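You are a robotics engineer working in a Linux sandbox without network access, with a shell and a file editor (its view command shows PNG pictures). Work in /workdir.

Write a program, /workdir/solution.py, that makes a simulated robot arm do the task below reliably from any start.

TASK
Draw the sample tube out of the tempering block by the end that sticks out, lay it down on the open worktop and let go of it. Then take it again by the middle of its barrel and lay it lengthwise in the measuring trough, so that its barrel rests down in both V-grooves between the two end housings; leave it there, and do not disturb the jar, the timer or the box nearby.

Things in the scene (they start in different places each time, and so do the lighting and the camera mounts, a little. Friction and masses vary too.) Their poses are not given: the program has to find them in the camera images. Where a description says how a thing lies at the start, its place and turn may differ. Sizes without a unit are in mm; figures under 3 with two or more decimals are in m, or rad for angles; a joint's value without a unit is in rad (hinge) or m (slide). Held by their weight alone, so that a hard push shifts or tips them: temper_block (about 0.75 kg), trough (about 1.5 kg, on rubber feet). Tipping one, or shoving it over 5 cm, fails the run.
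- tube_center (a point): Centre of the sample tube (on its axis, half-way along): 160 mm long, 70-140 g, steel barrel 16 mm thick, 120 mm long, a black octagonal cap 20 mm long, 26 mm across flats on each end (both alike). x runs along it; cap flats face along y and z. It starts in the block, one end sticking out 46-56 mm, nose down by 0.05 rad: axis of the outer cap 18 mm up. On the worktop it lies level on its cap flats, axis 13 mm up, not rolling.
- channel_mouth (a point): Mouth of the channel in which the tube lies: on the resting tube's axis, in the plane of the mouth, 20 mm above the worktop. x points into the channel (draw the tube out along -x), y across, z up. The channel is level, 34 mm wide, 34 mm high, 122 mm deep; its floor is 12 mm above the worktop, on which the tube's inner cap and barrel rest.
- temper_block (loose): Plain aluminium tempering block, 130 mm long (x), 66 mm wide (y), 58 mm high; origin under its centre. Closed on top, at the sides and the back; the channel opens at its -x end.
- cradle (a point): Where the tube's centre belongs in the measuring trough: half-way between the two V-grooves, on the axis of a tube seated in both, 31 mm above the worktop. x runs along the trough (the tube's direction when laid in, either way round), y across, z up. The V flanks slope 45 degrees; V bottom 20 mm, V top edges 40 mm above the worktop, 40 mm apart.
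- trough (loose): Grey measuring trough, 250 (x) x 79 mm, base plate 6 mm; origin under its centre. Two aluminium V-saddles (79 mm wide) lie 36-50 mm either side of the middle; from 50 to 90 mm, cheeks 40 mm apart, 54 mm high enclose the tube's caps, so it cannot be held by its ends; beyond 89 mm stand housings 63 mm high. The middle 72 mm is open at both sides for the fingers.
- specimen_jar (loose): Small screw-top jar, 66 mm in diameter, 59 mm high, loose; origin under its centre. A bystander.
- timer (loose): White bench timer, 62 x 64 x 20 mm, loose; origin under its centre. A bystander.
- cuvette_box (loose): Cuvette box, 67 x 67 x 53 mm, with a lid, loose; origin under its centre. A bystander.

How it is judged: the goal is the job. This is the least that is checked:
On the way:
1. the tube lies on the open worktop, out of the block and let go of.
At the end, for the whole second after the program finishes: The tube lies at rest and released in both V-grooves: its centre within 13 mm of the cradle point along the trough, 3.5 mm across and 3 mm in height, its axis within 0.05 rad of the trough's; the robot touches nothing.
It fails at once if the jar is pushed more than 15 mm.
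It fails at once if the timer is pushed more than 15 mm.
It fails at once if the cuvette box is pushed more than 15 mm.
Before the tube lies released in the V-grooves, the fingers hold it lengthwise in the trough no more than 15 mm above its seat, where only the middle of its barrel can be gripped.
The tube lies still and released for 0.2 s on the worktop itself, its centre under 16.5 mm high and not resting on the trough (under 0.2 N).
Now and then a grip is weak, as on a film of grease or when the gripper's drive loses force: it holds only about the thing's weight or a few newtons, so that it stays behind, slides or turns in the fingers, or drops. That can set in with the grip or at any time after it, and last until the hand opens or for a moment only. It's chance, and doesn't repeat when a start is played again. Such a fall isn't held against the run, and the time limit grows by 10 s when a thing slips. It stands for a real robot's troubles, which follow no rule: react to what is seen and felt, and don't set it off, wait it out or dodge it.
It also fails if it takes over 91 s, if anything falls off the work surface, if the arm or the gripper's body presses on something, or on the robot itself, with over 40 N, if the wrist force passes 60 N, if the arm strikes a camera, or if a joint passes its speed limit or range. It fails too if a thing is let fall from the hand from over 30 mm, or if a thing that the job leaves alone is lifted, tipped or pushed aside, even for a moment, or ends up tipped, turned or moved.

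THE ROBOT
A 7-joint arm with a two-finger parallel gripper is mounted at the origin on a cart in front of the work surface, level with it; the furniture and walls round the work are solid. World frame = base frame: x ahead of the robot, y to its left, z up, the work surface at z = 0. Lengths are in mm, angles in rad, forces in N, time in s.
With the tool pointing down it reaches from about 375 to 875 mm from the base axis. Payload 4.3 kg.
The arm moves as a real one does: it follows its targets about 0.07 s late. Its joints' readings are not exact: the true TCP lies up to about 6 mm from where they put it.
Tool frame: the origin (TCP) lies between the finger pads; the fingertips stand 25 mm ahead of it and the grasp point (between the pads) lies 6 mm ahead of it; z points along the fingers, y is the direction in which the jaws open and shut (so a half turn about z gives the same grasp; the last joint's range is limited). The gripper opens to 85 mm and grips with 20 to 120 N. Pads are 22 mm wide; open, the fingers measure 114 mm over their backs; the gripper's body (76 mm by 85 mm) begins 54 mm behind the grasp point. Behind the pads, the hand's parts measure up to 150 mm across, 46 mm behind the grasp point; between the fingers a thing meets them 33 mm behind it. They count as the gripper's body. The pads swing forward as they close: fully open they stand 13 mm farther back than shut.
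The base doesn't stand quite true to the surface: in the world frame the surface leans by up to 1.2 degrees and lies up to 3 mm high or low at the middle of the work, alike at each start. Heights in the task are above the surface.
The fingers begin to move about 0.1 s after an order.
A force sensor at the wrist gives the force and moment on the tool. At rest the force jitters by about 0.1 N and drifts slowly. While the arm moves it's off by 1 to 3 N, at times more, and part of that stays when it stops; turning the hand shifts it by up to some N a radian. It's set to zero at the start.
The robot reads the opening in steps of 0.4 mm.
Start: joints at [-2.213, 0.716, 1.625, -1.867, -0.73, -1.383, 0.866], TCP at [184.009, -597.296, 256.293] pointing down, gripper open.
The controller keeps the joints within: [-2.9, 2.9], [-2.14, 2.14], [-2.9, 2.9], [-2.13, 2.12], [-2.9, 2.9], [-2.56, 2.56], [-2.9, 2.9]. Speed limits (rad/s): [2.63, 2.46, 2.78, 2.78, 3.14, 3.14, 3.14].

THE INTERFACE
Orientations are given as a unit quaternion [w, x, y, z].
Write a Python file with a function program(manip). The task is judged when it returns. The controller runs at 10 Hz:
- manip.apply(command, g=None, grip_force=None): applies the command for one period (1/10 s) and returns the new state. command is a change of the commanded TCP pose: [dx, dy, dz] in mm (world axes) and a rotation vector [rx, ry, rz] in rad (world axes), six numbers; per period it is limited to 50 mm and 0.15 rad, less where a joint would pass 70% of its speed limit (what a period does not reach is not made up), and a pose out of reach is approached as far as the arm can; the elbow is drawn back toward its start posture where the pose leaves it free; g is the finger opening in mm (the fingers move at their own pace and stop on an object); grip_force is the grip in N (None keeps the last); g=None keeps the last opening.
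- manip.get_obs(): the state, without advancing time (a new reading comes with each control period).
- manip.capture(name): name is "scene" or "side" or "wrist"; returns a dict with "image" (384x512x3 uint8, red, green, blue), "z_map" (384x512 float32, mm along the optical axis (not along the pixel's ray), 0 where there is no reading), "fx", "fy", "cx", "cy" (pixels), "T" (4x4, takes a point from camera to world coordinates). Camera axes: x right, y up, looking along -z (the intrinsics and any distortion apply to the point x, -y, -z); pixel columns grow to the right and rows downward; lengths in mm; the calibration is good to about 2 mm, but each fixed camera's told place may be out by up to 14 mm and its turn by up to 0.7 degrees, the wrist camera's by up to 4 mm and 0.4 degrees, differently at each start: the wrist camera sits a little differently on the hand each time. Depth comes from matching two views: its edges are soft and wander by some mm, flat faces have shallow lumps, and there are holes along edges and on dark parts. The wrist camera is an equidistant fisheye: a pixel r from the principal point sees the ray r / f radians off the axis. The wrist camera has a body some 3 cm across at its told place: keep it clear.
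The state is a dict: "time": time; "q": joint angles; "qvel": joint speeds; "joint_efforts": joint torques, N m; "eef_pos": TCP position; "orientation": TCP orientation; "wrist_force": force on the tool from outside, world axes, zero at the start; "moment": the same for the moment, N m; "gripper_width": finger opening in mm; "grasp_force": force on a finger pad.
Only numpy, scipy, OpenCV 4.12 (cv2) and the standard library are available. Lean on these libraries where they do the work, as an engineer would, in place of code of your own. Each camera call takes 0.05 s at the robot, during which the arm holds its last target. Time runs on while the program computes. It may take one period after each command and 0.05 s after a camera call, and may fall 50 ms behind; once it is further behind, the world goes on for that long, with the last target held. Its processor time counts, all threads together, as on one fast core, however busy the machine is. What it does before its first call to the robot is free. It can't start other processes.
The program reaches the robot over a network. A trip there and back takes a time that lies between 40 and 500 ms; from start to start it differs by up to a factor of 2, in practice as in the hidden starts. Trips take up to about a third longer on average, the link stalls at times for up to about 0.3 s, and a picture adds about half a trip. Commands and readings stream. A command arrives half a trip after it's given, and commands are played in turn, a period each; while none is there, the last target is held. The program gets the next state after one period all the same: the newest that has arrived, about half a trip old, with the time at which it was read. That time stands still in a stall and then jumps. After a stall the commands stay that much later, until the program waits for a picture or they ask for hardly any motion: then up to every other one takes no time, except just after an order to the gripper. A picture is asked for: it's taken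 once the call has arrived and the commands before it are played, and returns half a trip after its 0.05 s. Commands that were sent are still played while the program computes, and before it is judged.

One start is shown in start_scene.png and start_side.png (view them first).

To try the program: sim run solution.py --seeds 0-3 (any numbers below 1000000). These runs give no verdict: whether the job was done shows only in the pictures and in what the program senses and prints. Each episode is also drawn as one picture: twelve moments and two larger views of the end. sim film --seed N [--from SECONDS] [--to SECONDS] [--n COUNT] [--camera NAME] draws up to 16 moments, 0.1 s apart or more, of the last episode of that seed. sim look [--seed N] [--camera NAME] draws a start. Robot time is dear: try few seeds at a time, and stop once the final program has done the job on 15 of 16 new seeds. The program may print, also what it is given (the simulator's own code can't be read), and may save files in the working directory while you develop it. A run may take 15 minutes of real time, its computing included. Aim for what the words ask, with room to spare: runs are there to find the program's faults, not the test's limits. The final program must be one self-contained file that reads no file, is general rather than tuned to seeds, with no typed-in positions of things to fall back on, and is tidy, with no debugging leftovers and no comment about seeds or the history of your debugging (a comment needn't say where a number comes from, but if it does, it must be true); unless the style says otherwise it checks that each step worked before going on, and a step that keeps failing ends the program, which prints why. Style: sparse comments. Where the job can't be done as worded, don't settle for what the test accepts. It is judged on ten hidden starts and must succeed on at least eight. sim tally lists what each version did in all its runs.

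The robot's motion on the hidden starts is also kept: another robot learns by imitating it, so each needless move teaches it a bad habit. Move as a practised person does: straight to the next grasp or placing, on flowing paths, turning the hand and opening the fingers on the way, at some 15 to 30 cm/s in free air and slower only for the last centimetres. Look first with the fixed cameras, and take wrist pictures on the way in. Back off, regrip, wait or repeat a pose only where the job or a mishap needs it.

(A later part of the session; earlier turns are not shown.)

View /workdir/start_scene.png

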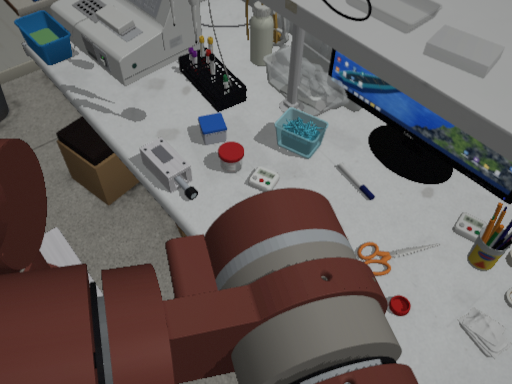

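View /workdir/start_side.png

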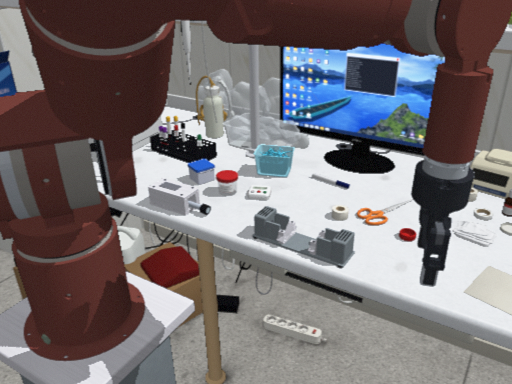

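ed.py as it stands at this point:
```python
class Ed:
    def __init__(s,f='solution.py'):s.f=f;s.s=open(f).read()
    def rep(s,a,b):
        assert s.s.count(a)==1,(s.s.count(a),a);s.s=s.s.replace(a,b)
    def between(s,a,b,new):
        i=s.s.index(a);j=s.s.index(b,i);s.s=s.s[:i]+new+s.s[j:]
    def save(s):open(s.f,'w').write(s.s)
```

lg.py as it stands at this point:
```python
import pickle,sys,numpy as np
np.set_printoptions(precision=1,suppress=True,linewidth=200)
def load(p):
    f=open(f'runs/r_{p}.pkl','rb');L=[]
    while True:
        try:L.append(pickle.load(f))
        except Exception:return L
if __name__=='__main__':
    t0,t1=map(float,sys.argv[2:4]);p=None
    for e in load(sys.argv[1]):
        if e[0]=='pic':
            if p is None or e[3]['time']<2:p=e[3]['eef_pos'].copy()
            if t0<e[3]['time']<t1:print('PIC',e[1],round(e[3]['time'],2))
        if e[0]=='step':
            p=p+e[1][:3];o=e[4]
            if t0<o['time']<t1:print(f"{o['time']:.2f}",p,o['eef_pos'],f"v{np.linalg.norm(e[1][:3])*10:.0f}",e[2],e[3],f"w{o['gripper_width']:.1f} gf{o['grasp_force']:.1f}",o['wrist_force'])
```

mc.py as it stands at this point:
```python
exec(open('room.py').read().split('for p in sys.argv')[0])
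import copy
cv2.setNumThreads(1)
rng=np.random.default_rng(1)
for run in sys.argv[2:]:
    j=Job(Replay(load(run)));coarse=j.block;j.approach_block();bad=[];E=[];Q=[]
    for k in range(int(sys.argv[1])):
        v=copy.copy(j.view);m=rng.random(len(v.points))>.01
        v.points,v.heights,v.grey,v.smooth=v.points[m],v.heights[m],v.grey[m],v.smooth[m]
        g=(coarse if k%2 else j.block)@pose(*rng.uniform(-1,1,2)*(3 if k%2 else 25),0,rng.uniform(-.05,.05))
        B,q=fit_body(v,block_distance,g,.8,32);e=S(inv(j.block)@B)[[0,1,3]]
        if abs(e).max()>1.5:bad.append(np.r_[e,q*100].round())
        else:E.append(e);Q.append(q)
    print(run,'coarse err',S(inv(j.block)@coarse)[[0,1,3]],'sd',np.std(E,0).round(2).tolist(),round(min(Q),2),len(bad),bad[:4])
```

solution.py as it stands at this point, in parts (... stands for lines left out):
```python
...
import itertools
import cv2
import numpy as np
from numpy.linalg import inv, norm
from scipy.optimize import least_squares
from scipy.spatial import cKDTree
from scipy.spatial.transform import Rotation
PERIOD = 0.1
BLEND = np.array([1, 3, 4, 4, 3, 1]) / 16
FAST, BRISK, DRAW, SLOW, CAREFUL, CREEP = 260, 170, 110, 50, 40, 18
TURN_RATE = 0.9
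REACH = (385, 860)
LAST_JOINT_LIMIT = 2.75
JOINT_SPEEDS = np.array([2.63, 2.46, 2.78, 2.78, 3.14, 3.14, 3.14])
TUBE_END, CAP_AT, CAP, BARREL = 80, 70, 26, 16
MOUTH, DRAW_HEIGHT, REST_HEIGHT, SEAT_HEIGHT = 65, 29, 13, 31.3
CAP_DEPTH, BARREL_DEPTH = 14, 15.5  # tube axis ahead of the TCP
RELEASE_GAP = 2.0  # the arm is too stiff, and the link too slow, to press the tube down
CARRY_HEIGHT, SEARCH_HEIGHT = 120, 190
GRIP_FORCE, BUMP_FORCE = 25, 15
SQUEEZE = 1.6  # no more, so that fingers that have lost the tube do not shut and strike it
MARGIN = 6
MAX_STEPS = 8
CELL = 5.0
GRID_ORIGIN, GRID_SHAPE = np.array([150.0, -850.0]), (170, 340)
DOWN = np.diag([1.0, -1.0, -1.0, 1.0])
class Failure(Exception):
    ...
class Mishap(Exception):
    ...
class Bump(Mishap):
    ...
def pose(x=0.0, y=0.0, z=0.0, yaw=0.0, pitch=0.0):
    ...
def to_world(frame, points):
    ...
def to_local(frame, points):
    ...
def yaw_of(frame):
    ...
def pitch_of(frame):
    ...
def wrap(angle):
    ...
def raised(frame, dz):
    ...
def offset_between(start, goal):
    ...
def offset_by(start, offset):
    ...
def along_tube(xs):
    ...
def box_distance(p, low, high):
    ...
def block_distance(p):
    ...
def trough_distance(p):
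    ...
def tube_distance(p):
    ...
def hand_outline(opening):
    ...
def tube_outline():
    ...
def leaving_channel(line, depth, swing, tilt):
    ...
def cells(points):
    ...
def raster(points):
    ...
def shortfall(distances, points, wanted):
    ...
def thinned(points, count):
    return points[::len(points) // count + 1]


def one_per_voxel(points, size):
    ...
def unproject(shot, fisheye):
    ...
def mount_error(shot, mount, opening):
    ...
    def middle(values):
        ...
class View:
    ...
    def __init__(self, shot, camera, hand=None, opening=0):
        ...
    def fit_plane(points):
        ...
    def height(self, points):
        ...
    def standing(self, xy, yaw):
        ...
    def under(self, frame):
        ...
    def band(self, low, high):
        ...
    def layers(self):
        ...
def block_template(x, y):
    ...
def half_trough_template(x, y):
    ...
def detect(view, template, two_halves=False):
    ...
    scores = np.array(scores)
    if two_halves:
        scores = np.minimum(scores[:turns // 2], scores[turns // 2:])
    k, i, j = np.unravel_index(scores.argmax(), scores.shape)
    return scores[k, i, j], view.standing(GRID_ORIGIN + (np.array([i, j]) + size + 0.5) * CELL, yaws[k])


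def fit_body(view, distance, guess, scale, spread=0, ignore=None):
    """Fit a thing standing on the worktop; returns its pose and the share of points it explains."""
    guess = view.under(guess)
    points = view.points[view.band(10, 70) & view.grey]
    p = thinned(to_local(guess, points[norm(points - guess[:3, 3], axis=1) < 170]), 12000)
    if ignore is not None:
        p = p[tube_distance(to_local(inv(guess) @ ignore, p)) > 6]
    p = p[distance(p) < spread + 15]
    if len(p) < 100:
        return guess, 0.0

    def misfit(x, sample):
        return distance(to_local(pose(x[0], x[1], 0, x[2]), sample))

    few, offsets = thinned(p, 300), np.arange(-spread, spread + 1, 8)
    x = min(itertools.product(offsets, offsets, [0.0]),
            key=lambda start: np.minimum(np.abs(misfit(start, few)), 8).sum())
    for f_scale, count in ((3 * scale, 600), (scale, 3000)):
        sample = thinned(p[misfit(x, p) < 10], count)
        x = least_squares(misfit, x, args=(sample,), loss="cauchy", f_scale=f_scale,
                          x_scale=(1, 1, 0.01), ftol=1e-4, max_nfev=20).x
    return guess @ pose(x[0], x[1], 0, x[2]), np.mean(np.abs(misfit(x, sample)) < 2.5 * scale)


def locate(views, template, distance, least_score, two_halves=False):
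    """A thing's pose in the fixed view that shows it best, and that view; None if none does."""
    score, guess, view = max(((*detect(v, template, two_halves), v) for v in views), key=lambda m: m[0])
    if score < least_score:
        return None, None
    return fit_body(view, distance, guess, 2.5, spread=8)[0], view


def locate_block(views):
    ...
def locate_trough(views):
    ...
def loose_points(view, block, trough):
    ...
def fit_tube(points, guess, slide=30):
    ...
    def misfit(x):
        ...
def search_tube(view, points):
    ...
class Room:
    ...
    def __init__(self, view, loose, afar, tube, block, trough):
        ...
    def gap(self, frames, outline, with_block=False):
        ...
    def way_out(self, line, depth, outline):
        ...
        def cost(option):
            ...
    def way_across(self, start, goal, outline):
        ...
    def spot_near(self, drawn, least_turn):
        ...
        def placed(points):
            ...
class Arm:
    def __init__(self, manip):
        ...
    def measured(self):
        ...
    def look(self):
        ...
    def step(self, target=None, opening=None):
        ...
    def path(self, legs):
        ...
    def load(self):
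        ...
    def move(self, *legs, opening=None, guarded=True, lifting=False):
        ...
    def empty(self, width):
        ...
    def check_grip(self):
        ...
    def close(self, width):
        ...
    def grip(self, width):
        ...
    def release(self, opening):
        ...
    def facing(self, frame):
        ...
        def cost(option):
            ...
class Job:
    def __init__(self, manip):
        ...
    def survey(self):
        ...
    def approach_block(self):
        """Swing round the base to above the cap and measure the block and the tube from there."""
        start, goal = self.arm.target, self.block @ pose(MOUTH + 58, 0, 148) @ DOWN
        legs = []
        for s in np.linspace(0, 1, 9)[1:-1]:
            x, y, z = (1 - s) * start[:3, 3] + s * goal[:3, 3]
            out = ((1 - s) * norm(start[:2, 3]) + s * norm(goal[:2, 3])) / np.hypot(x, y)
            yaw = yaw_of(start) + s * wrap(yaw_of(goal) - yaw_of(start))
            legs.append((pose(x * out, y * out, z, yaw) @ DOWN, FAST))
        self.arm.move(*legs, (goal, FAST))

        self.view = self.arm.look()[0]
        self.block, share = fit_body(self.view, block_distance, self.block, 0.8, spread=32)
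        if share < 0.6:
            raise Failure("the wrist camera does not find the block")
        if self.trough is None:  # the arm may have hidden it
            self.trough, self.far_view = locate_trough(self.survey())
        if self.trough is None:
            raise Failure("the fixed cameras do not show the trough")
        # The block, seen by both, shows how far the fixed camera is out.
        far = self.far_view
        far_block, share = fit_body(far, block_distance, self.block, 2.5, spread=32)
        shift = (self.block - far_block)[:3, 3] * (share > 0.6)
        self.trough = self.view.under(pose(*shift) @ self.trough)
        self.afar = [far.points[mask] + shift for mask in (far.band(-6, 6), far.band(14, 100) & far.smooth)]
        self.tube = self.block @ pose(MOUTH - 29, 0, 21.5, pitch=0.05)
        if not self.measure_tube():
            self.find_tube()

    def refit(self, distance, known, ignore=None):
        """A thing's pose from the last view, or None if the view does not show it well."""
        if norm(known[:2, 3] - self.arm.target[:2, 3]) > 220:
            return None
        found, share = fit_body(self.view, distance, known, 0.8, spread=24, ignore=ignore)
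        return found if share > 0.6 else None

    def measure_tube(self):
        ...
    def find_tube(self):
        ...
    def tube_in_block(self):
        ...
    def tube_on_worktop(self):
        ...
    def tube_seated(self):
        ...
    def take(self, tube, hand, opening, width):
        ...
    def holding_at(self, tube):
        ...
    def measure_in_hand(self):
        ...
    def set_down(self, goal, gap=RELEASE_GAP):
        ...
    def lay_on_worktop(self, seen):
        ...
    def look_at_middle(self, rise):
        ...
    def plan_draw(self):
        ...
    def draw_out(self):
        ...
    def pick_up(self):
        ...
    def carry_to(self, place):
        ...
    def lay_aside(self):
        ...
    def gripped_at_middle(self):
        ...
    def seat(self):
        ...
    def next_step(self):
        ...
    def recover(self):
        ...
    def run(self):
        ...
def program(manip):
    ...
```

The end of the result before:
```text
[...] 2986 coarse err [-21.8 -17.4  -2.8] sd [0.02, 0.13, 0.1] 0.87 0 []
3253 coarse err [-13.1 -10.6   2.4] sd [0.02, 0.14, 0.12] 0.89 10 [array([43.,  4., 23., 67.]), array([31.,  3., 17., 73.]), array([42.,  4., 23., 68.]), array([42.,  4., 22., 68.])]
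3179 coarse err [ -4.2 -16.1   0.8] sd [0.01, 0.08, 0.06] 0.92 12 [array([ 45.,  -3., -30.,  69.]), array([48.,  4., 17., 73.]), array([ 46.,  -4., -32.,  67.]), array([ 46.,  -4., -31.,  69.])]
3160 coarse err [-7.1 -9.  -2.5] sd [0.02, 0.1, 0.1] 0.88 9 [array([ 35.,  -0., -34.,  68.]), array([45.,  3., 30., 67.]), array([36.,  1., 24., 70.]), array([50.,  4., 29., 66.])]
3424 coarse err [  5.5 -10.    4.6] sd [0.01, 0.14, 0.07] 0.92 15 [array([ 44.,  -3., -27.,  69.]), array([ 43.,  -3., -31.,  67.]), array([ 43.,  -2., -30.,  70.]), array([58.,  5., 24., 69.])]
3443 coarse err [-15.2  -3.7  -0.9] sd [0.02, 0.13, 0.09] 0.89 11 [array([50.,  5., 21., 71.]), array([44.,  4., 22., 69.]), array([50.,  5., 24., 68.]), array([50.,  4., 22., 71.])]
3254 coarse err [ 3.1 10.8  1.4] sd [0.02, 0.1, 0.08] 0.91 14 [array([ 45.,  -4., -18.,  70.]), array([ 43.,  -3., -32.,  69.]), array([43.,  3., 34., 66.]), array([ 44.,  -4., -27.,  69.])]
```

```bash
cd /workdir; python - <<'E'
from ed import Ed
e=Ed()
e.rep("    return points[::len(points) // count + 1]\n","    return points[np.random.default_rng(0).permutation(len(points))[:count]]\n")
e.between("def fit_body(","def locate(",'''def fit_body(view, distance, guess, scale, spread, ignore=None):
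    """Fit a thing standing on the worktop near a guess; None if it does not explain the view."""
    guess = view.under(guess)

    def nearby(mask):
        points = view.points[mask]
        p = to_local(guess, thinned(points[norm(points - guess[:3, 3], axis=1) < 170], 12000))
        if ignore is not None:
            p = p[tube_distance(to_local(inv(guess) @ ignore, p)) > 6]
        return p[distance(p) < spread + 10]

    def misfit(x, sample):
        return distance(to_local(pose(x[0], x[1], 0, x[2]), sample))

    def cost(x, count):
        """Points off the thing's surface count against it, and so does worktop seen inside it."""
        return (np.minimum(np.abs(misfit(x, body[:count])), 8).sum()
                + np.clip(-misfit(x, worktop[:count]), 0, 8).sum())

    def refined(x, f_scale, count):
        sample = body[:count][misfit(x, body[:count]) < 10]
        return least_squares(misfit, x, args=(sample,), loss="cauchy", f_scale=f_scale,
                             x_scale=(1, 1, 0.01), ftol=1e-4, max_nfev=20).x

    body, worktop = nearby(view.band(10, 70) & view.grey), nearby(view.band(-4, 3))
    if len(body) < 100:
        return None
    offsets = np.arange(-spread, spread + 1, 8)
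    starts = sorted(itertools.product(offsets, offsets, [0.0]), key=lambda x: cost(x, 300))[:3]
    x = refined(min((refined(x, 3 * scale, 500) for x in starts), key=lambda x: cost(x, 1000)), scale, 3000)
    gaps = misfit(x, body)
    if (np.sum(np.abs(gaps) < 2.5 * scale) < 0.75 * np.sum(gaps < 10)
            or np.sum(misfit(x, worktop) < -4) > 0.05 * len(body)):
        return None
    return guess @ pose(x[0], x[1], 0, x[2])


''')
e.rep("""    if score < least_score:
        return None, None
    return fit_body(view, distance, guess, 2.5, spread=8)[0], view
""","""    if score < least_score:
        return None, None
    fitted = fit_body(view, distance, guess, 2.5, spread=8)
    return guess if fitted is None else fitted, view
""")
e.rep("""        self.block, share = fit_body(self.view, block_distance, self.block, 0.8, spread=32)
        if share < 0.6:
""","""        self.block = fit_body(self.view, block_distance, self.block, 0.8, spread=40)
        if self.block is None:
""")
e.rep("""        far_block, share = fit_body(far, block_distance, self.block, 2.5, spread=32)
        shift = (self.block - far_block)[:3, 3] * (share > 0.6)
""","""        far_block = fit_body(far, block_distance, self.block, 2.5, spread=32)
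        shift = np.zeros(3) if far_block is None else (self.block - far_block)[:3, 3]
""")
e.rep("""        found, share = fit_body(self.view, distance, known, 0.8, spread=24, ignore=ignore)
        return found if share > 0.6 else None
""","""        return fit_body(self.view, distance, known, 0.8, spread=24, ignore=ignore)
""")
e.save()
E
cat > mc.py <<'E'
exec(open('room.py').read().split('for p in sys.argv')[0])
import copy
cv2.setNumThreads(1)
rng=np.random.default_rng(1);N=int(sys.argv[1])
def noisy(v):
    v=copy.copy(v);m=rng.random(len(v.points))>.01
    v.points,v.heights,v.grey,v.smooth=v.points[m],v.heights[m],v.grey[m],v.smooth[m];return v
def test(name,fn,ref,r,a,tol=1.5):
    bad=[];E=[];t=time.process_time()
    for k in range(N):
        B=fn(ref@pose(*rng.uniform(-1,1,2)*r,0,rng.uniform(-a,a)))
        if B is None:bad.append(None);continue
        e=S(inv(ref)@B)[[0,1,2,3]]
        (bad if abs(e).max()>tol else E).append(e.round(2))
    print(run,name,'sd',np.std(E,0).round(2).tolist() if E else None,'bad',len(bad),bad[:3],round((time.process_time()-t)/N,2),flush=True)
for run in sys.argv[2:]:
    L=load(run);j=Job(Replay(L));j.approach_block()
    test('block',lambda g:fit_body(noisy(j.view),block_distance,g,.8,40),j.block,32,.1)
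    fb=fit_body(j.far_view,block_distance,j.block,2.5,32)
    if fb is None:print('far block None')
    else:test('far',lambda g:fit_body(noisy(j.far_view),block_distance,g,2.5,32),fb,28,.03,4)
    def ft(P,g):
        t,s=fit_tube(P[rng.random(len(P))>.02],g);return t if s else None
    test('tube0',lambda g:ft(j.loose,g),j.tube,np.array([10,4]),.03,2.5)
    for e in [e for e in L if e[0]=='pic' and e[1]=='wrist'][2:]:
        hand=e[2]['T']@j.arm.camera_to_hand;w=e[3]['gripper_width'];v=View(e[2],hand@j.arm.mount,hand,w)
        if w<16 and norm(hand[:2,3]-j.trough[:2,3])<40:
            P=loose_points(v,j.block,j.trough);tube,s=fit_tube(P[abs(to_local(hand,P)[:,1])<20],hand@DOWN@pose(z=-15.5))
            ref=fit_body(v,trough_distance,j.trough,.8,24,tube)
            test('trough',lambda g:fit_body(noisy(v),trough_distance,g,.8,24,tube),ref,22,.07)
            test('held',lambda g:ft(P,g),tube,np.array([15,1]),.02,2.5)
E
export OMP_NUM_THREADS=1 OPENBLAS_NUM_THREADS=1; python mc.py 60 3424 3443 3254 1891 & python mc.py 60 3253 3179 1770 & python mc.py 60 3006 2986 1675 & python mc.py 60 3160 1847 1676 & wait
```

```text
3006 block sd [0.02, 0.09, 0.0, 0.09] bad 0 [] 0.18
3253 block sd [0.02, 0.14, 0.0, 0.12] bad 0 [] 0.2
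3424 block sd [0.02, 0.2, 0.0, 0.1] bad 0 [] 0.2
3160 block sd [0.02, 0.09, 0.0, 0.1] bad 0 [] 0.2
3253 far sd [0.38, 0.02, 0.0, 0.05] bad 0 [] 0.12
3160 far sd [0.03, 0.02, 0.0, 0.05] bad 0 [] 0.12
3006 far sd [0.16, 0.01, 0.0, 0.05] bad 0 [] 0.14
3424 far sd [0.05, 0.01, 0.0, 0.04] bad 0 [] 0.13
3253 tube0 sd [0.01, 0.02, 0.01, 0.04] bad 0 [] 0.05
3424 tube0 sd [0.01, 0.02, 0.02, 0.03] bad 0 [] 0.05
3160 tube0 sd [0.01, 0.02, 0.01, 0.03] bad 0 [] 0.06
3006 tube0 sd [0.01, 0.02, 0.01, 0.03] bad 0 [] 0.06
3443 block sd [0.02, 0.12, 0.0, 0.11] bad 0 [] 0.21
3160 trough sd [0.03, 0.12, 0.0, 0.18] bad 0 [] 0.28
3006 trough sd [0.03, 0.08, 0.0, 0.13] bad 0 [] 0.28
3253 trough sd [0.04, 0.09, 0.0, 0.14] bad 0 [] 0.31
3006 held sd [0.03, 0.01, 0.01, 0.02] bad 0 [] 0.07
3160 held sd [0.03, 0.01, 0.01, 0.03] bad 0 [] 0.07
3443 far sd [0.04, 0.02, 0.0, 0.05] bad 0 [] 0.1
3253 held sd [0.03, 0.02, 0.01, 0.03] bad 0 [] 0.06
3443 tube0 sd [0.02, 0.02, 0.01, 0.03] bad 0 [] 0.06
2986 block sd [0.02, 0.11, 0.0, 0.09] bad 0 [] 0.18
1847 block sd [0.02, 0.08, 0.0, 0.09] bad 0 [] 0.19
3179 block sd [0.02, 0.09, 0.0, 0.08] bad 0 [] 0.17
3254 block sd [0.02, 0.12, 0.0, 0.09] bad 0 [] 0.17
2986 far sd [0.03, 0.01, 0.0, 0.06] bad 0 [] 0.11
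3179 far sd [0.03, 0.01, 0.0, 0.05] bad 0 [] 0.11
3254 far sd [0.04, 0.01, 0.0, 0.03] bad 0 [] 0.09
1847 far sd [0.06, 0.01, 0.0, 0.03] bad 0 [] 0.13
2986 tube0 sd [0.03, 0.02, 0.02, 0.04] bad 0 [] 0.04
3179 tube0 sd [0.01, 0.02, 0.02, 0.04] bad 0 [] 0.04
1847 tube0 sd [0.01, 0.02, 0.01, 0.03] bad 0 [] 0.04
3254 tube0 sd [0.01, 0.03, 0.02, 0.06] bad 0 [] 0.05
3179 trough sd [0.03, 0.08, 0.0, 0.11] bad 0 [] 0.25
2986 trough sd [0.05, 0.18, 0.0, 0.28] bad 0 [] 0.26
1847 trough sd [0.04, 0.09, 0.0, 0.14] bad 0 [] 0.25
3179 held sd [0.02, 0.01, 0.01, 0.02] bad 0 [] 0.05
2986 held sd [0.02, 0.01, 0.01, 0.02] bad 0 [] 0.05
3254 trough sd [0.03, 0.15, 0.0, 0.21] bad 0 [] 0.28
1847 held sd [0.02, 0.01, 0.01, 0.02] bad 0 [] 0.06
3254 held sd [0.03, 0.01, 0.01, 0.02] bad 0 [] 0.07
1770 block sd [0.02, 0.14, 0.0, 0.13] bad 0 [] 0.16
1675 block sd [0.02, 0.14, 0.0, 0.09] bad 0 [] 0.16
1676 block sd [0.03, 0.17, 0.0, 0.12] bad 0 [] 0.18
1675 far sd [0.03, 0.02, 0.0, 0.06] bad 0 [] 0.09
1770 far sd [0.03, 0.01, 0.0, 0.05] bad 0 [] 0.1
1891 block sd [0.02, 0.17, 0.0, 0.15] bad 0 [] 0.17
1675 tube0 sd [0.03, 0.02, 0.01, 0.03] bad 0 [] 0.04
1770 tube0 sd [0.07, 0.02, 0.02, 0.04] bad 0 [] 0.05
1676 far sd [0.04, 0.02, 0.0, 0.05] bad 0 [] 0.09
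1676 tube0 sd [0.04, 0.02, 0.01, 0.03] bad 0 [] 0.03
1891 far sd [0.03, 0.01, 0.0, 0.06] bad 0 [] 0.13
1891 tube0 sd [0.01, 0.03, 0.02, 0.05] bad 0 [] 0.05
1770 trough sd [0.04, 0.11, 0.0, 0.16] bad 0 [] 0.22
1675 trough sd [0.04, 0.08, 0.0, 0.13] bad 0 [] 0.25
1676 trough sd [0.04, 0.09, 0.0, 0.13] bad 0 [] 0.22
1770 held sd [0.02, 0.01, 0.01, 0.02] bad 0 [] 0.05
1675 held sd [0.02, 0.01, 0.0, 0.03] bad 0 [] 0.04
1676 held sd [0.03, 0.01, 0.01, 0.02] bad 0 [] 0.05
1891 trough sd [0.04, 0.13, 0.0, 0.2] bad 0 [] 0.27
1891 held sd [0.02, 0.01, 0.01, 0.02] bad 0 [] 0.05
1891 trough sd [0.04, 0.15, 0.0, 0.24] bad 0 [] 0.26
1891 held sd [0.02, 0.01, 0.01, 0.03] bad 0 [] 0.04
```

```bash
cd /workdir; sed 's/^    if (np.sum(np.abs(gaps) < 2.5 \* scale)/    print(distance.__name__[:5],scale,round(np.sum(np.abs(gaps) < 2.5 * scale)\/np.sum(gaps < 10),2),round(np.sum(misfit(x, worktop) < -4)\/len(body),3),len(body),end=" | ")\n&/' solution.py > /tmp/solution.py; cp room.py lg.py mc.py /tmp/; ln -sfn /workdir/runs /tmp/runs; cd /tmp; sed -i 's/^def test(name,fn,ref,r,a,tol=1.5):/def test(*a):return\ndef _t(name,fn,ref,r,a,tol=1.5):/;s/^    L=load(run);/    print();L=load(run);/' mc.py; python mc.py 0 3424 3443 3254 1891 3253 3179 1770 3006 2986 1675 3160 1847 1676; cd /workdir; echo; sim run solution.py --seeds 200-203
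```

```text

block 2.5 0.98 0.0 1736 | troug 2.5 0.96 0.013 2106 | block 0.8 0.93 0.0 7136 | block 2.5 0.97 0.001 1500 | block 2.5 0.97 0.001 1500 | 
block 2.5 0.97 0.0 1386 | troug 2.5 0.97 0.004 2169 | block 0.8 0.9 0.0 8303 | block 2.5 0.95 0.0 1140 | block 2.5 0.95 0.0 1140 | 
block 2.5 0.97 0.0 1526 | troug 2.5 0.97 0.003 2102 | block 0.8 0.92 0.0 7413 | block 2.5 0.97 0.0 1196 | block 2.5 0.97 0.0 1196 | troug 0.8 0.88 0.0 9586 | 
block 2.5 0.96 0.0 1588 | troug 2.5 0.97 0.017 2030 | block 0.8 0.87 0.0 10051 | block 2.5 0.96 0.0 1233 | block 2.5 0.96 0.0 1233 | troug 0.8 0.9 0.0 9740 | troug 0.8 0.89 0.0 9421 | 
block 2.5 0.96 0.0 1608 | troug 2.5 0.97 0.008 2223 | block 0.8 0.9 0.0 8061 | block 2.5 0.97 0.0 1191 | block 2.5 0.97 0.0 1191 | troug 0.8 0.9 0.0 9313 | 
block 2.5 0.97 0.0 1595 | troug 2.5 0.97 0.019 1917 | block 0.8 0.93 0.0 6799 | block 2.5 0.95 0.0 1227 | block 2.5 0.95 0.0 1227 | troug 0.8 0.91 0.0 9003 | 
block 2.5 0.97 0.0 1516 | troug 2.5 0.96 0.004 1943 | block 0.8 0.92 0.0 9475 | block 2.5 0.96 0.0 1206 | block 2.5 0.96 0.0 1206 | troug 0.8 0.9 0.0 9498 | 
block 2.5 0.97 0.0 1546 | troug 2.5 0.96 0.009 1869 | block 0.8 0.95 0.0 6674 | block 2.5 0.97 0.002 1245 | block 2.5 0.97 0.002 1245 | troug 0.8 0.91 0.0 9129 | 
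block 2.5 0.96 0.0 1471 | troug 2.5 0.98 0.008 2088 | block 0.8 0.87 0.0 8399 | block 2.5 0.96 0.002 1167 | block 2.5 0.96 0.002 1167 | troug 0.8 0.89 0.0 8999 | 
block 2.5 0.95 0.0 1559 | troug 2.5 0.97 0.008 2227 | block 0.8 0.91 0.0 9319 | block 2.5 0.95 0.0 954 | block 2.5 0.95 0.0 954 | troug 0.8 0.89 0.0 9578 | 
block 2.5 0.97 0.0 1501 | troug 2.5 0.96 0.004 2088 | block 0.8 0.89 0.0 7547 | block 2.5 0.98 0.0 1100 | block 2.5 0.98 0.0 1100 | troug 0.8 0.88 0.0 9634 | 
block 2.5 0.96 0.0 1584 | troug 2.5 0.97 0.013 2088 | block 0.8 0.91 0.0 8282 | block 2.5 0.96 0.0 1175 | block 2.5 0.96 0.0 1175 | troug 0.8 0.88 0.0 9119 | 
block 2.5 0.96 0.0 1463 | troug 2.5 0.96 0.006 2049 | block 0.8 0.91 0.0 9049 | block 2.5 0.97 0.0 1177 | block 2.5 0.97 0.0 1177 | troug 0.8 0.91 0.0 9473 | 
seed 200: ran (23.1 s, 0.78 s of it while the program computed)
  peaks (forces smoothed over 0.04 s; joint_speed as a share of its limit): {'wrist_N': 9.89, 'joint_speed': 0.4}
  printed:
    Done: the tube lies in both V-grooves.
seed 201: ran (27.32 s, 0.95 s of it while the program computed)
  peaks (forces smoothed over 0.04 s; joint_speed as a share of its limit): {'wrist_N': 55.76, 'joint_speed': 0.38}
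  printed:
    15.4 s: the grip has gone too weak to lift the tube
    Done: the tube lies in both V-grooves.
seed 202: ran (22.48 s, 1.23 s of it while the program computed)
  peaks (forces smoothed over 0.04 s; joint_speed as a share of its limit): {'wrist_N': 9.93, 'joint_speed': 0.55}
  printed:
    Done: the tube lies in both V-grooves.
seed 203: ran (23.53 s, 1.03 s of it while the program computed)
  peaks (forces smoothed over 0.04 s; joint_speed as a share of its limit): {'wrist_N': 10.31, 'joint_speed': 0.37}
  printed:
    Done: the tube lies in both V-grooves.
seed 200 drawn, picture: /workdir/pics/film_39_200.png
seed 201 drawn, picture: /workdir/pics/film_39_201.png
seed 202 drawn, picture: /workdir/pics/film_39_202.png
seed 203 drawn, picture: /workdir/pics/film_39_203.png
4 run
```

```bash
cd /workdir; sim film --seed 201 --from 14.6 --to 17.6 --n 16 --camera wrist; cp $(ls -t pics/part_*_201.png | head -1) m.png
```

View /workdir/m.png

View /workdir/pics/film_39_201.png

```text
picture: /workdir/pics/part_5_201.png
```

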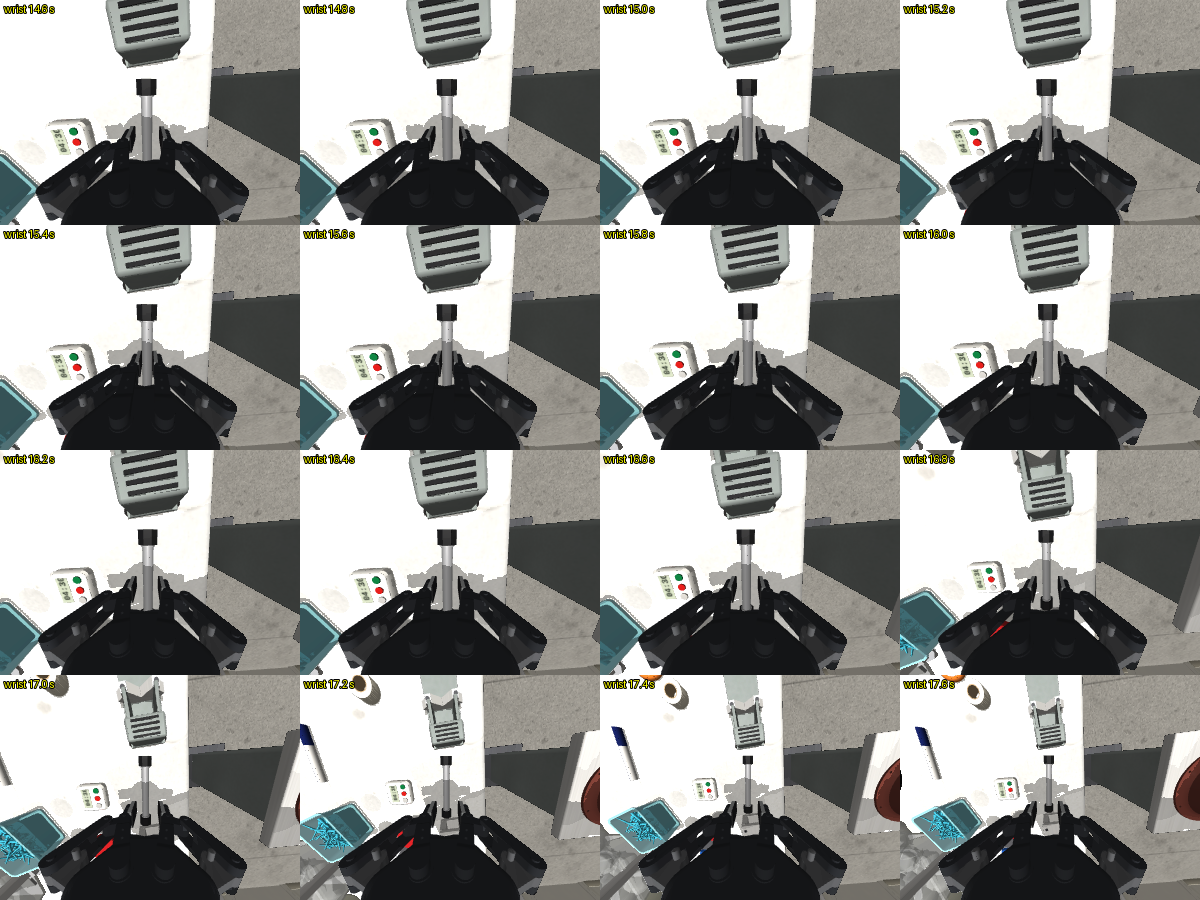

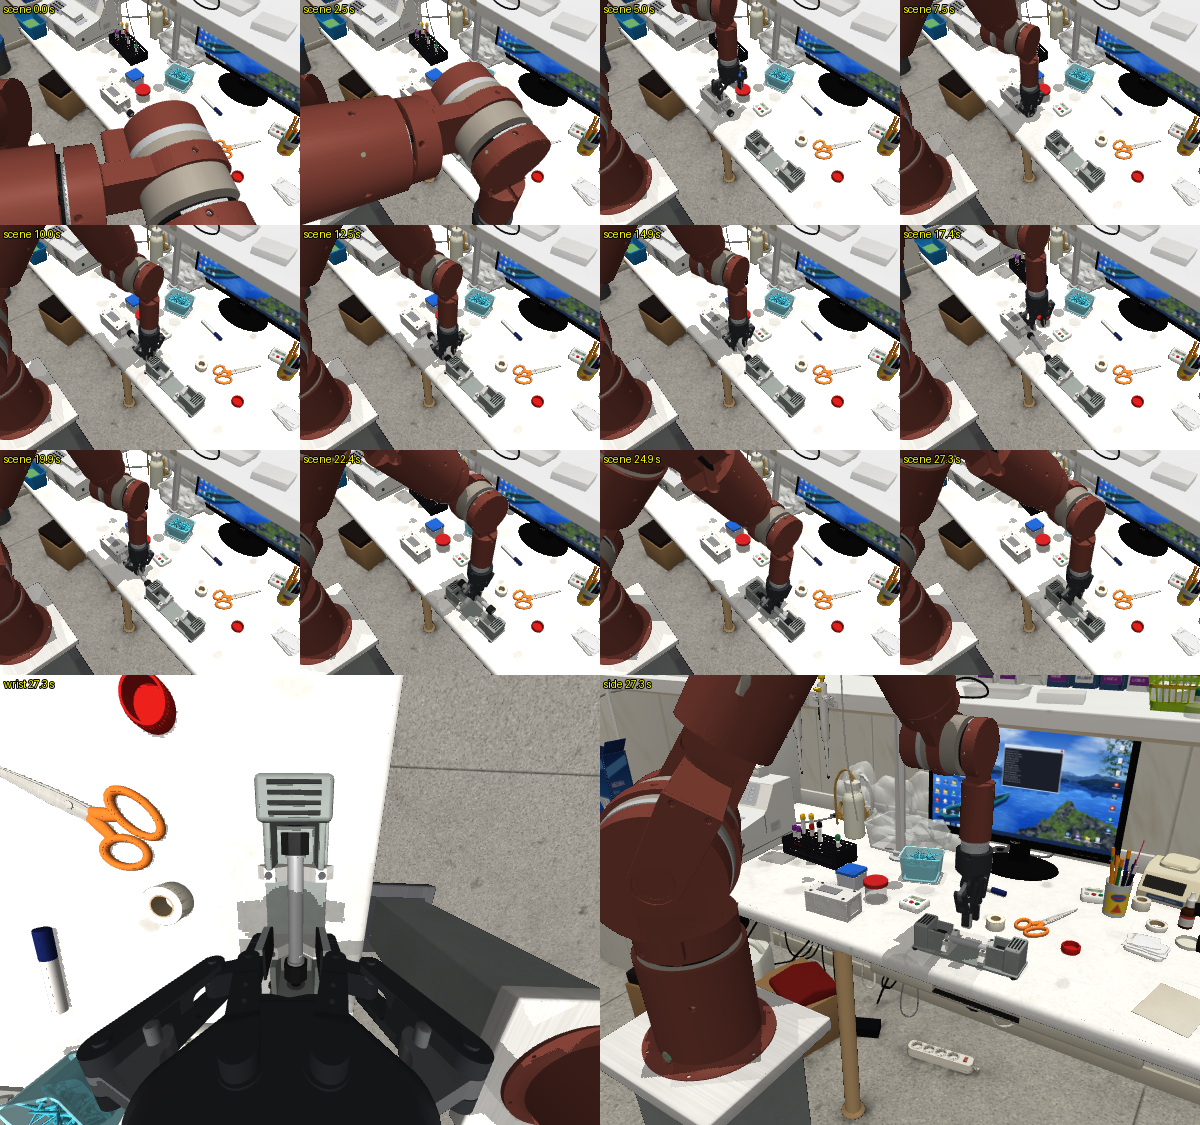

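```bash
cd /workdir; sim film --seed 201 --from 9.4 --to 12.4 --n 12 --camera wrist; cp $(ls -t pics/part_*_201.png | head -1) m.png; sim film --seed 201 --from 23 --to 25.2 --n 12 --camera wrist; cp $(ls -t pics/part_*_201.png | head -1) m1.png; cat solution.py devtail.py > dev.py; sim run dev.py --seeds 201; python lg.py $(ls -t runs | head -1 | sed 's/r_//;s/.pkl//') 7.5 30 | awk 'NR<50'
```

View /workdir/m.png

```text
picture: /workdir/pics/part_6_201.png
picture: /workdir/pics/part_7_201.png
seed 201: ran (23.07 s, 0.8 s of it while the program computed)
  peaks (forces smoothed over 0.04 s; joint_speed as a share of its limit): {'wrist_N': 11.33, 'joint_speed': 0.38}
  printed:
    3698
    5.3 tube True lvl [21.3  5. ] blk [34.6 -0.6 21.3  0.4  5. ] trough [ 349.1  -18.6   21.3 -314.     5. ] spot None
    5.3 block [ 486.2   91.5   -0.2 -154.6   -1.1] trough [ 477.1 -292.6    4.2  159.7    1.1] mount [  75.8    4.6 -119.5]
    5.3 plan open 44 legs 8 [50, 110, 110, 110, 110, 110, 40, 110] [231.   0.  43.   0.   0.]
    7.5 grip 25.2 25.8 err [ 0.1  0.7 -0.1 -0.  -0. ] [0.4 0.1 1.2]
    10.2 inhand True [-69.7  -0.5 -15.2   0.7  -0.2] [  0.3  -0.1 -15.1]
    11.7 spot [161.   0.  -0.  15.   0.] [ 490.1  -69.4    1.5 -139.6   -0.9]
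    13.3 tube True lvl [13.  -0.1] blk [160.5   0.3  12.9  15.7  -0.2] trough [ 223.3  -19.2   12.9 -298.7   -0.2] spot [-0.5  0.4 12.9  0.7 -0.2]
    15.0 grip 15.0 24.1 err [ 0.2  0.2 -0.2 -0.  -0. ] [-1.6  1.4 11.6]
    17.4 inhand True [ -1.5  -0.3 -16.4  -0.   -0. ] [ 68.5  -0.3 -16.4]
    17.5 refit [ 473.4 -294.7    3.9 -153.9   -1.4]
    20.9 tube True lvl [31.6 -0.1] blk [388.  -21.9  31.1   0.5  -0.4] trough [ 2.3  0.2 31.5 -0.2 -0.1] spot [221.2 -55.6  31.1 -14.5  -0.4]
    Done: the tube lies in both V-grooves.
seed 201 drawn, picture: /workdir/pics/film_40_201.png
1 run
7.55 [488.8 -13.3  33.5] [489.4 -13.4  33.4] v0 24.4 25 w25.2 gf25.8 [0.4 0.1 1.2]
7.66 [488.8 -13.6  33.6] [489.4 -13.4  33.4] v3 None 25 w25.2 gf25.8 [0.1 0.  1.5]
7.75 [488.8 -14.9  34. ] [489.4 -13.4  33.4] v13 None 25 w25.2 gf25.8 [ 0.1 -0.   1.5]
7.85 [488.9 -17.9  34.9] [489.4 -13.4  33.4] v32 None 25 w25.2 gf25.8 [0.2 0.1 1.5]
7.95 [489.1 -23.3  36.4] [489.4 -13.4  33.4] v56 None 25 w25.2 gf25.8 [ 0.1 -0.   1.2]
8.05 [489.4 -31.   38.4] [489.4 -13.4  33.4] v80 None 25 w25.2 gf25.8 [0.5 0.1 1.4]
8.15 [489.7 -40.3  40.6] [489.1 -14.2  33.5] v96 None 25 w25.2 gf25.8 [0.5 0.7 0.3]
8.24 [490.1 -50.6  42.5] [488.  -17.4  34.2] v105 None 25 w25.2 gf25.7 [0.3 0.1 0.1]
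8.34 [490.4 -61.3  43.8] [488.  -23.7  36.2] v107 None 25 w25.2 gf25.6 [ 0.5  0.6 -0.7]
8.43 [490.7 -72.   44.5] [489.2 -32.9  38.9] v107 None 25 w25.2 gf25.6 [ 0.4  0.6 -0.2]
8.55 [490.9 -82.7  44.7] [490.3 -46.5  42.2] v108 None 25 w25.2 gf25.6 [ 0.6  0.6 -0.7]
8.65 [491.2 -93.5  44.8] [490.7 -57.3  43.9] v108 None 25 w25.2 gf25.6 [ 0.2  0.4 -0.3]
8.75 [ 491.5 -104.    44.9] [490.9 -67.5  44.8] v105 None 25 w25.2 gf25.6 [-0.5  1.1 -1. ]
8.85 [ 491.7 -113.4   45. ] [491.  -79.3  45.6] v94 None 25 w25.2 gf25.6 [-0.1  0.4 -0.2]
8.96 [ 491.9 -121.1   45.1] [491.2 -93.   46.5] v77 None 25 w25.2 gf25.6 [ 0.4  0.  -0.5]
9.05 [ 492.  -127.1   45.2] [ 491.7 -102.4   46.7] v60 None 25 w25.2 gf25.6 [ 0.6  0.6 -0.3]
9.15 [ 492.4 -131.6   45.2] [ 492.2 -111.1   46.2] v45 None 25 w25.2 gf25.6 [-0.3  0.6 -0.7]
9.22 [ 493.7 -134.7   45.2] [ 492.2 -117.1   45.6] v34 None 25 w25.2 gf25.6 [ 0.   0.2 -0.7]
9.34 [ 495.9 -136.7   45.2] [ 492.  -125.1   45.2] v31 None 25 w25.2 gf25.6 [-0.4  0.9 -0.8]
9.45 [ 498.6 -137.7   45.2] [ 492.2 -130.5   45.2] v28 None 25 w25.2 gf25.6 [ 0.4  0.3 -0.6]
9.54 [ 500.9 -138.    45.2] [ 492.9 -133.6   45.4] v24 None 25 w25.2 gf25.6 [ 0.1  0.1 -0.3]
9.65 [ 502.4 -137.9   45.2] [ 494.9 -136.    45.5] v14 None 25 w25.2 gf25.6 [-0.5  0.8 -0.9]
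9.75 [ 502.8 -137.9   45.2] [ 497.9 -137.1   45.5] v4 None 25 w25.2 gf25.6 [-0.6  0.3 -0.7]
PIC wrist 10.2
10.30 [ 502.8 -137.9   44.9] [ 503.1 -137.8   45.1] v3 None 25 w25.2 gf25.6 [ 0.4  0.5 -0.7]
10.38 [ 502.8 -137.8   43.8] [ 503.1 -137.8   45.1] v11 None 25 w25.2 gf25.6 [ 0.2  0.5 -0.8]
10.50 [ 502.9 -137.7   41.9] [ 503.1 -137.8   45.1] v20 None 25 w25.2 gf25.6 [ 0.3  0.2 -0.8]
10.60 [ 503.  -137.6   39.3] [ 503.1 -137.8   45.1] v25 None 25 w25.2 gf25.6 [ 0.4  0.2 -0.7]
10.70 [ 503.1 -137.6   36.7] [ 502.7 -138.2   44.3] v26 None 25 w25.2 gf25.6 [ 0.3  0.1 -0.2]
10.78 [ 503.1 -137.5   34.6] [ 501.6 -138.9   42.9] v21 None 25 w25.2 gf25.6 [ 0.3  0.4 -0.4]
10.91 [ 503.1 -137.5   33.2] [ 501.7 -138.8   39. ] v13 None 25 w25.2 gf25.6 [ 0.1  0.2 -0.6]
10.97 [ 503.1 -137.5   32.4] [ 501.9 -138.4   36.9] v8 None 25 w25.2 gf25.6 [-0.3  0.1 -0.6]
11.10 [ 503.1 -137.5   32. ] [ 502.6 -137.6   34. ] v4 None 25 w25.2 gf25.6 [ 0.2  0.3 -0.7]
11.21 [ 503.1 -137.5   31.9] [ 503.  -137.3   32.6] v1 None 25 w25.2 gf25.6 [ 0.   0.5 -1.1]
11.31 [ 503.1 -137.5   31.9] [ 503.2 -137.4   32.3] v0 44 25 w25.2 gf25.6 [ 0.3  0.3 -0.7]
11.40 [ 503.1 -137.5   31.9] [ 503.4 -137.6   32.3] v0 44 25 w25.2 gf25.6 [ 0.3  0.2 -0.6]
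11.50 [ 503.1 -137.5   31.9] [ 503.5 -137.7   32.3] v0 44 25 w25.2 gf25.6 [ 0.3  0.4 -1. ]
11.60 [ 503.1 -137.5   31.9] [ 503.5 -137.7   32.3] v0 44 25 w33.8 gf0.0 [0.2 0.5 0.3]
11.70 [ 503.1 -137.5   31.9] [ 503.5 -137.7   32.3] v0 44 25 w44.0 gf0.0 [0.2 0.3 0.2]
11.80 [ 503.1 -137.5   32.9] [ 503.6 -137.7   32.3] v9 None 25 w44.0 gf0.0 [0.3 0.4 0.5]
11.90 [ 503.1 -137.5   36.6] [ 503.5 -137.7   32.2] v37 None 25 w44.0 gf0.0 [0.4 0.5 0.6]
12.00 [ 503.  -136.9   43.4] [ 503.4 -137.7   32. ] v69 None 25 w44.0 gf0.0 [0.1 0.6 0.1]
12.09 [ 502.5 -134.    51.9] [ 503.4 -137.7   32. ] v90 None 25 w44.0 gf0.0 [0.2 0.7 0.2]
12.21 [ 501.5 -127.7   60. ] [ 503.6 -137.7   34.2] v103 None 25 w44.0 gf0.0 [ 0.9  0.2 -0.4]
12.30 [ 499.8 -117.7   65.6] [ 502.8 -136.3   40.5] v115 None 25 w44.0 gf0.0 [ 0.5  0.1 -0.3]
12.40 [ 497.6 -104.7   68.4] [ 505.  -133.2   51.2] v134 None 25 w44.0 gf0.0 [0.4 0.1 0.4]
12.47 [495.4 -91.2  69.7] [ 507.1 -130.5   59.9] v137 None 25 w44.0 gf0.0 [ 0.4 -0.7  0.2]
12.60 [493.5 -80.2  70.6] [ 504.7 -121.9   69.1] v112 None 25 w44.0 gf0.0 [-0.2 -1.5  1.1]
12.71 [492.3 -72.9  71.2] [ 499.5 -106.2   70.6] v75 None 25 w44.0 gf0.0 [ 0.1 -0.   0.7]
```

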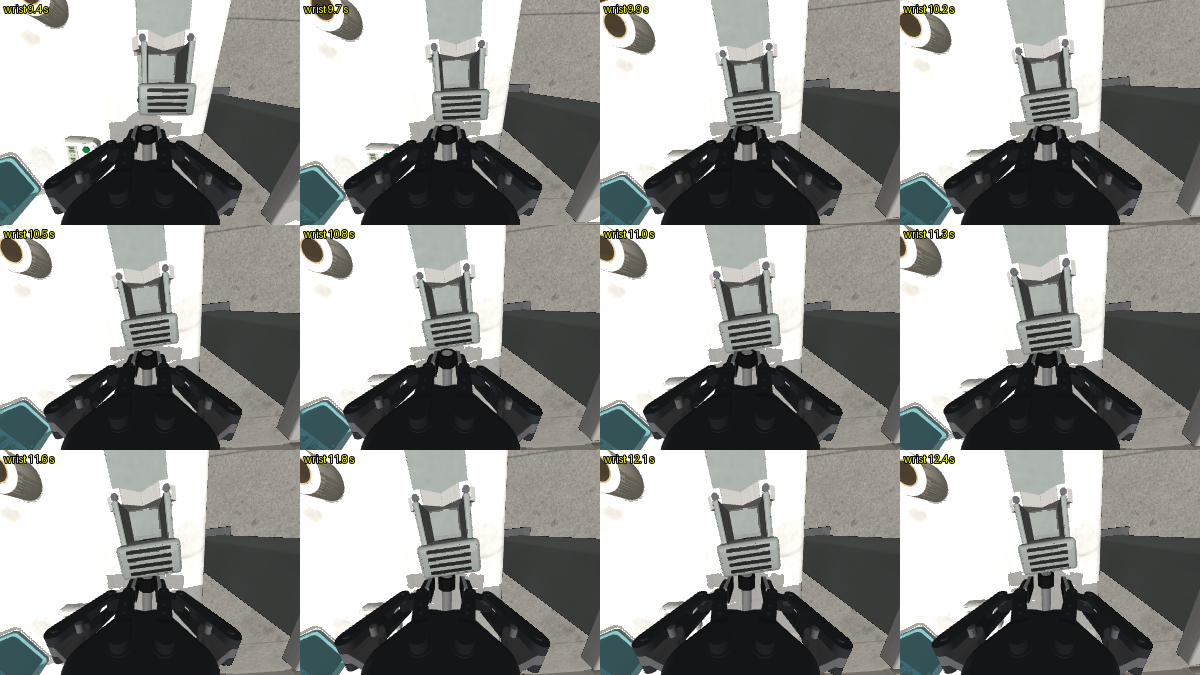

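View /workdir/m1.png

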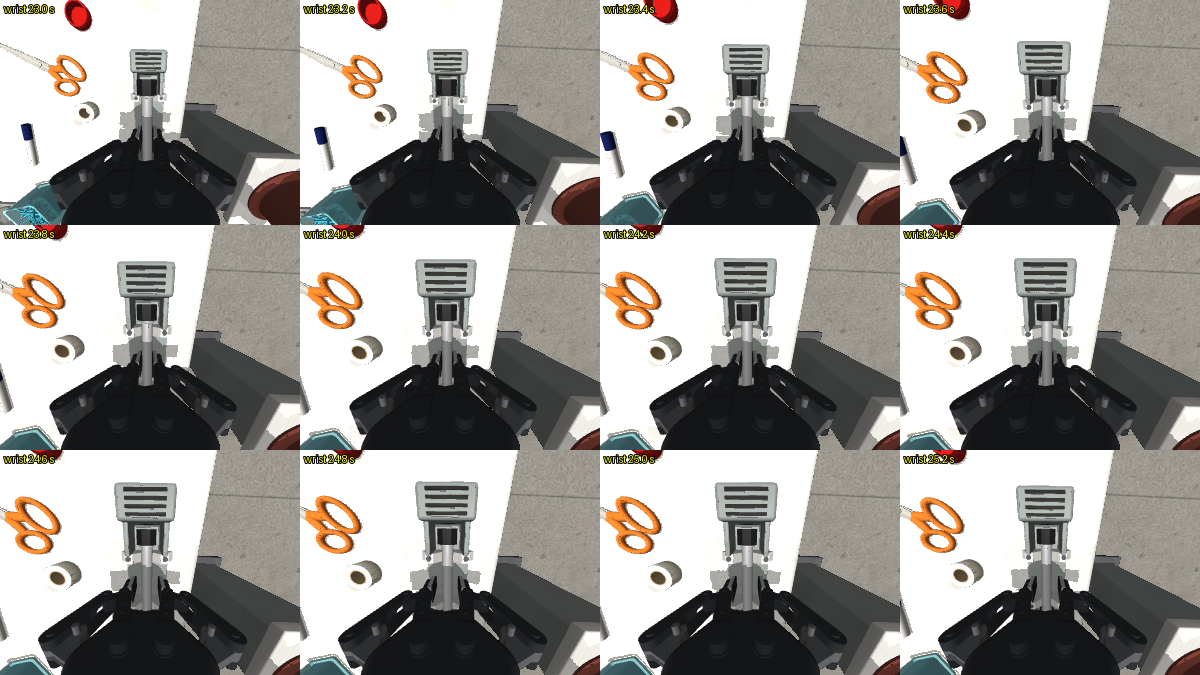

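```bash
cd /workdir; cat > mg.py <<'E'
from lg import *
import glob
from scipy.spatial.transform import Rotation as Ro
for f in sys.argv[1:] or sorted(glob.glob('runs/r_*'))[6:]:
    L=load(f.split('_')[-1].split('.')[0]);p=None;R=[]
    for e in L:
        if e[0]=='pic' and e[3]['time']<2.5:p=e[3]['eef_pos'].copy()
        if e[0]=='step':p=p+e[1][:3];R.append((p,e[2],e[4]))
    out=[]
    for i in range(8,len(R)-12):
        g,gp=R[i][1],R[i-1][1]
        if g in(34,44) and gp is None and R[i][2]['grasp_force']>15 and R[i-6][0][2]>R[i][0][2]+1:
            W=[r[2] for r in R[i:i+8] if r[2]['grasp_force']>5];y=Ro.from_quat(np.roll(W[0]['orientation'],-1)).apply([0,1,0])
            m=min((o['eef_pos']-R[i][0])[2]-(abs((o['eef_pos']-R[i][0])@y) if g==34 else 0) for o in W)
            out.append(f"{'V' if g==34 else 'lay'} {m:+.1f} F{max(np.linalg.norm(o['wrist_force']) for o in W):.0f}")
        if g==14.4 and gp!=14.4 and gp is not None:
            W=[r[2] for r in R[i:i+14]];z=[o['eef_pos'][2]-R[i-1][0][2] for o in W];k=next((n for n,o in enumerate(W) if o['grasp_force']>10),None)
            if k:out.append(f"grip z{np.array(z[k-3:k+4])} F{max(o['wrist_force'][2] for o in W):.0f}")
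    print(f[7:11],' | '.join(out))
E
python mg.py
```

```text
1770 lay +0.4 F2 | grip z[0.7 0.7 0.7 0.7 0.7 0.7 0.7] F8 | grip z[0.6 0.6 0.6 0.6 0.6 0.6 0.6] F9 | grip z[0.6 0.5 0.6 0.6 0.6 0.6 0.6] F9 | V -1.5 F2
1816 lay +0.3 F1 | grip z[ 0.1 -0.4 -0.8 -0.5  0.2  0.8  1. ] F1 | grip z[0.7 0.6 0.6 0.6 0.6 0.6 0.6] F5 | grip z[0.7 0.6 0.6 0.6 0.6 0.6 0.6] F5 | V +0.0 F1
1847 lay +0.5 F1 | grip z[0.6 0.6 0.5 0.5 0.5 0.5 0.5] F11 | V -1.5 F1
1891 lay +0.3 F1 | grip z[0.4 0.3 0.3 0.4 0.4 0.4 0.4] F9 | V -0.0 F1 | grip z[0.3 0.6 0.8 0.8 0.9 1.  0.9] F1 | V +0.1 F1
1960 lay -0.3 F3 | grip z[0.6 0.6 0.6 0.6 0.6 0.6 0.6] F11 | grip z[0.5 0.5 0.5 0.5 0.5 0.5 0.5] F11 | grip z[0.6 0.6 0.6 0.6 0.6 0.6 0.6] F11 | V -1.7 F1
2967 
2986 lay +0.2 F2 | grip z[0.7 0.7 0.7 0.7 0.7 0.7 0.7] F8 | V -0.4 F1
3006 lay +0.2 F1 | grip z[0.7 0.7 0.7 0.7 0.7 0.7 0.7] F8 | grip z[0.5 0.5 0.5 0.5 0.5 0.5 0.5] F9 | V -0.2 F1
3029 lay +0.1 F2 | grip z[0.8 0.7 0.7 0.7 0.7 0.8 0.8] F9 | V -0.7 F1
3160 lay -0.0 F1 | grip z[0.7 0.6 0.6 0.7 0.7 0.7 0.7] F10 | V -1.6 F1
3179 lay +0.2 F1 | grip z[0.8 0.7 0.7 0.7 0.7 0.7 0.7] F9 | V -0.2 F1
3253 lay +0.2 F2 | grip z[0.6 0.6 0.6 0.6 0.6 0.6 0.6] F11 | grip z[-0.2 -0.2 -0.2 -0.2 -0.2 -0.2 -0.2] F10 | grip z[0.6 0.6 0.6 0.6 0.6 0.6 0.6] F4 | V +0.2 F2
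3254 lay +0.4 F1 | grip z[0.7 0.6 0.6 0.6 0.6 0.6 0.6] F11 | grip z[0.5 0.5 0.5 0.5 0.5 0.5 0.5] F11 | grip z[0.5 0.5 0.7 0.9 1.  1.  0.9] F0 | V -0.0 F1
3424 
3443 
3698 lay +0.4 F1 | grip z[0.8 0.6 0.6 0.6 0.6 0.6 0.6] F12 | V +0.2 F1
```

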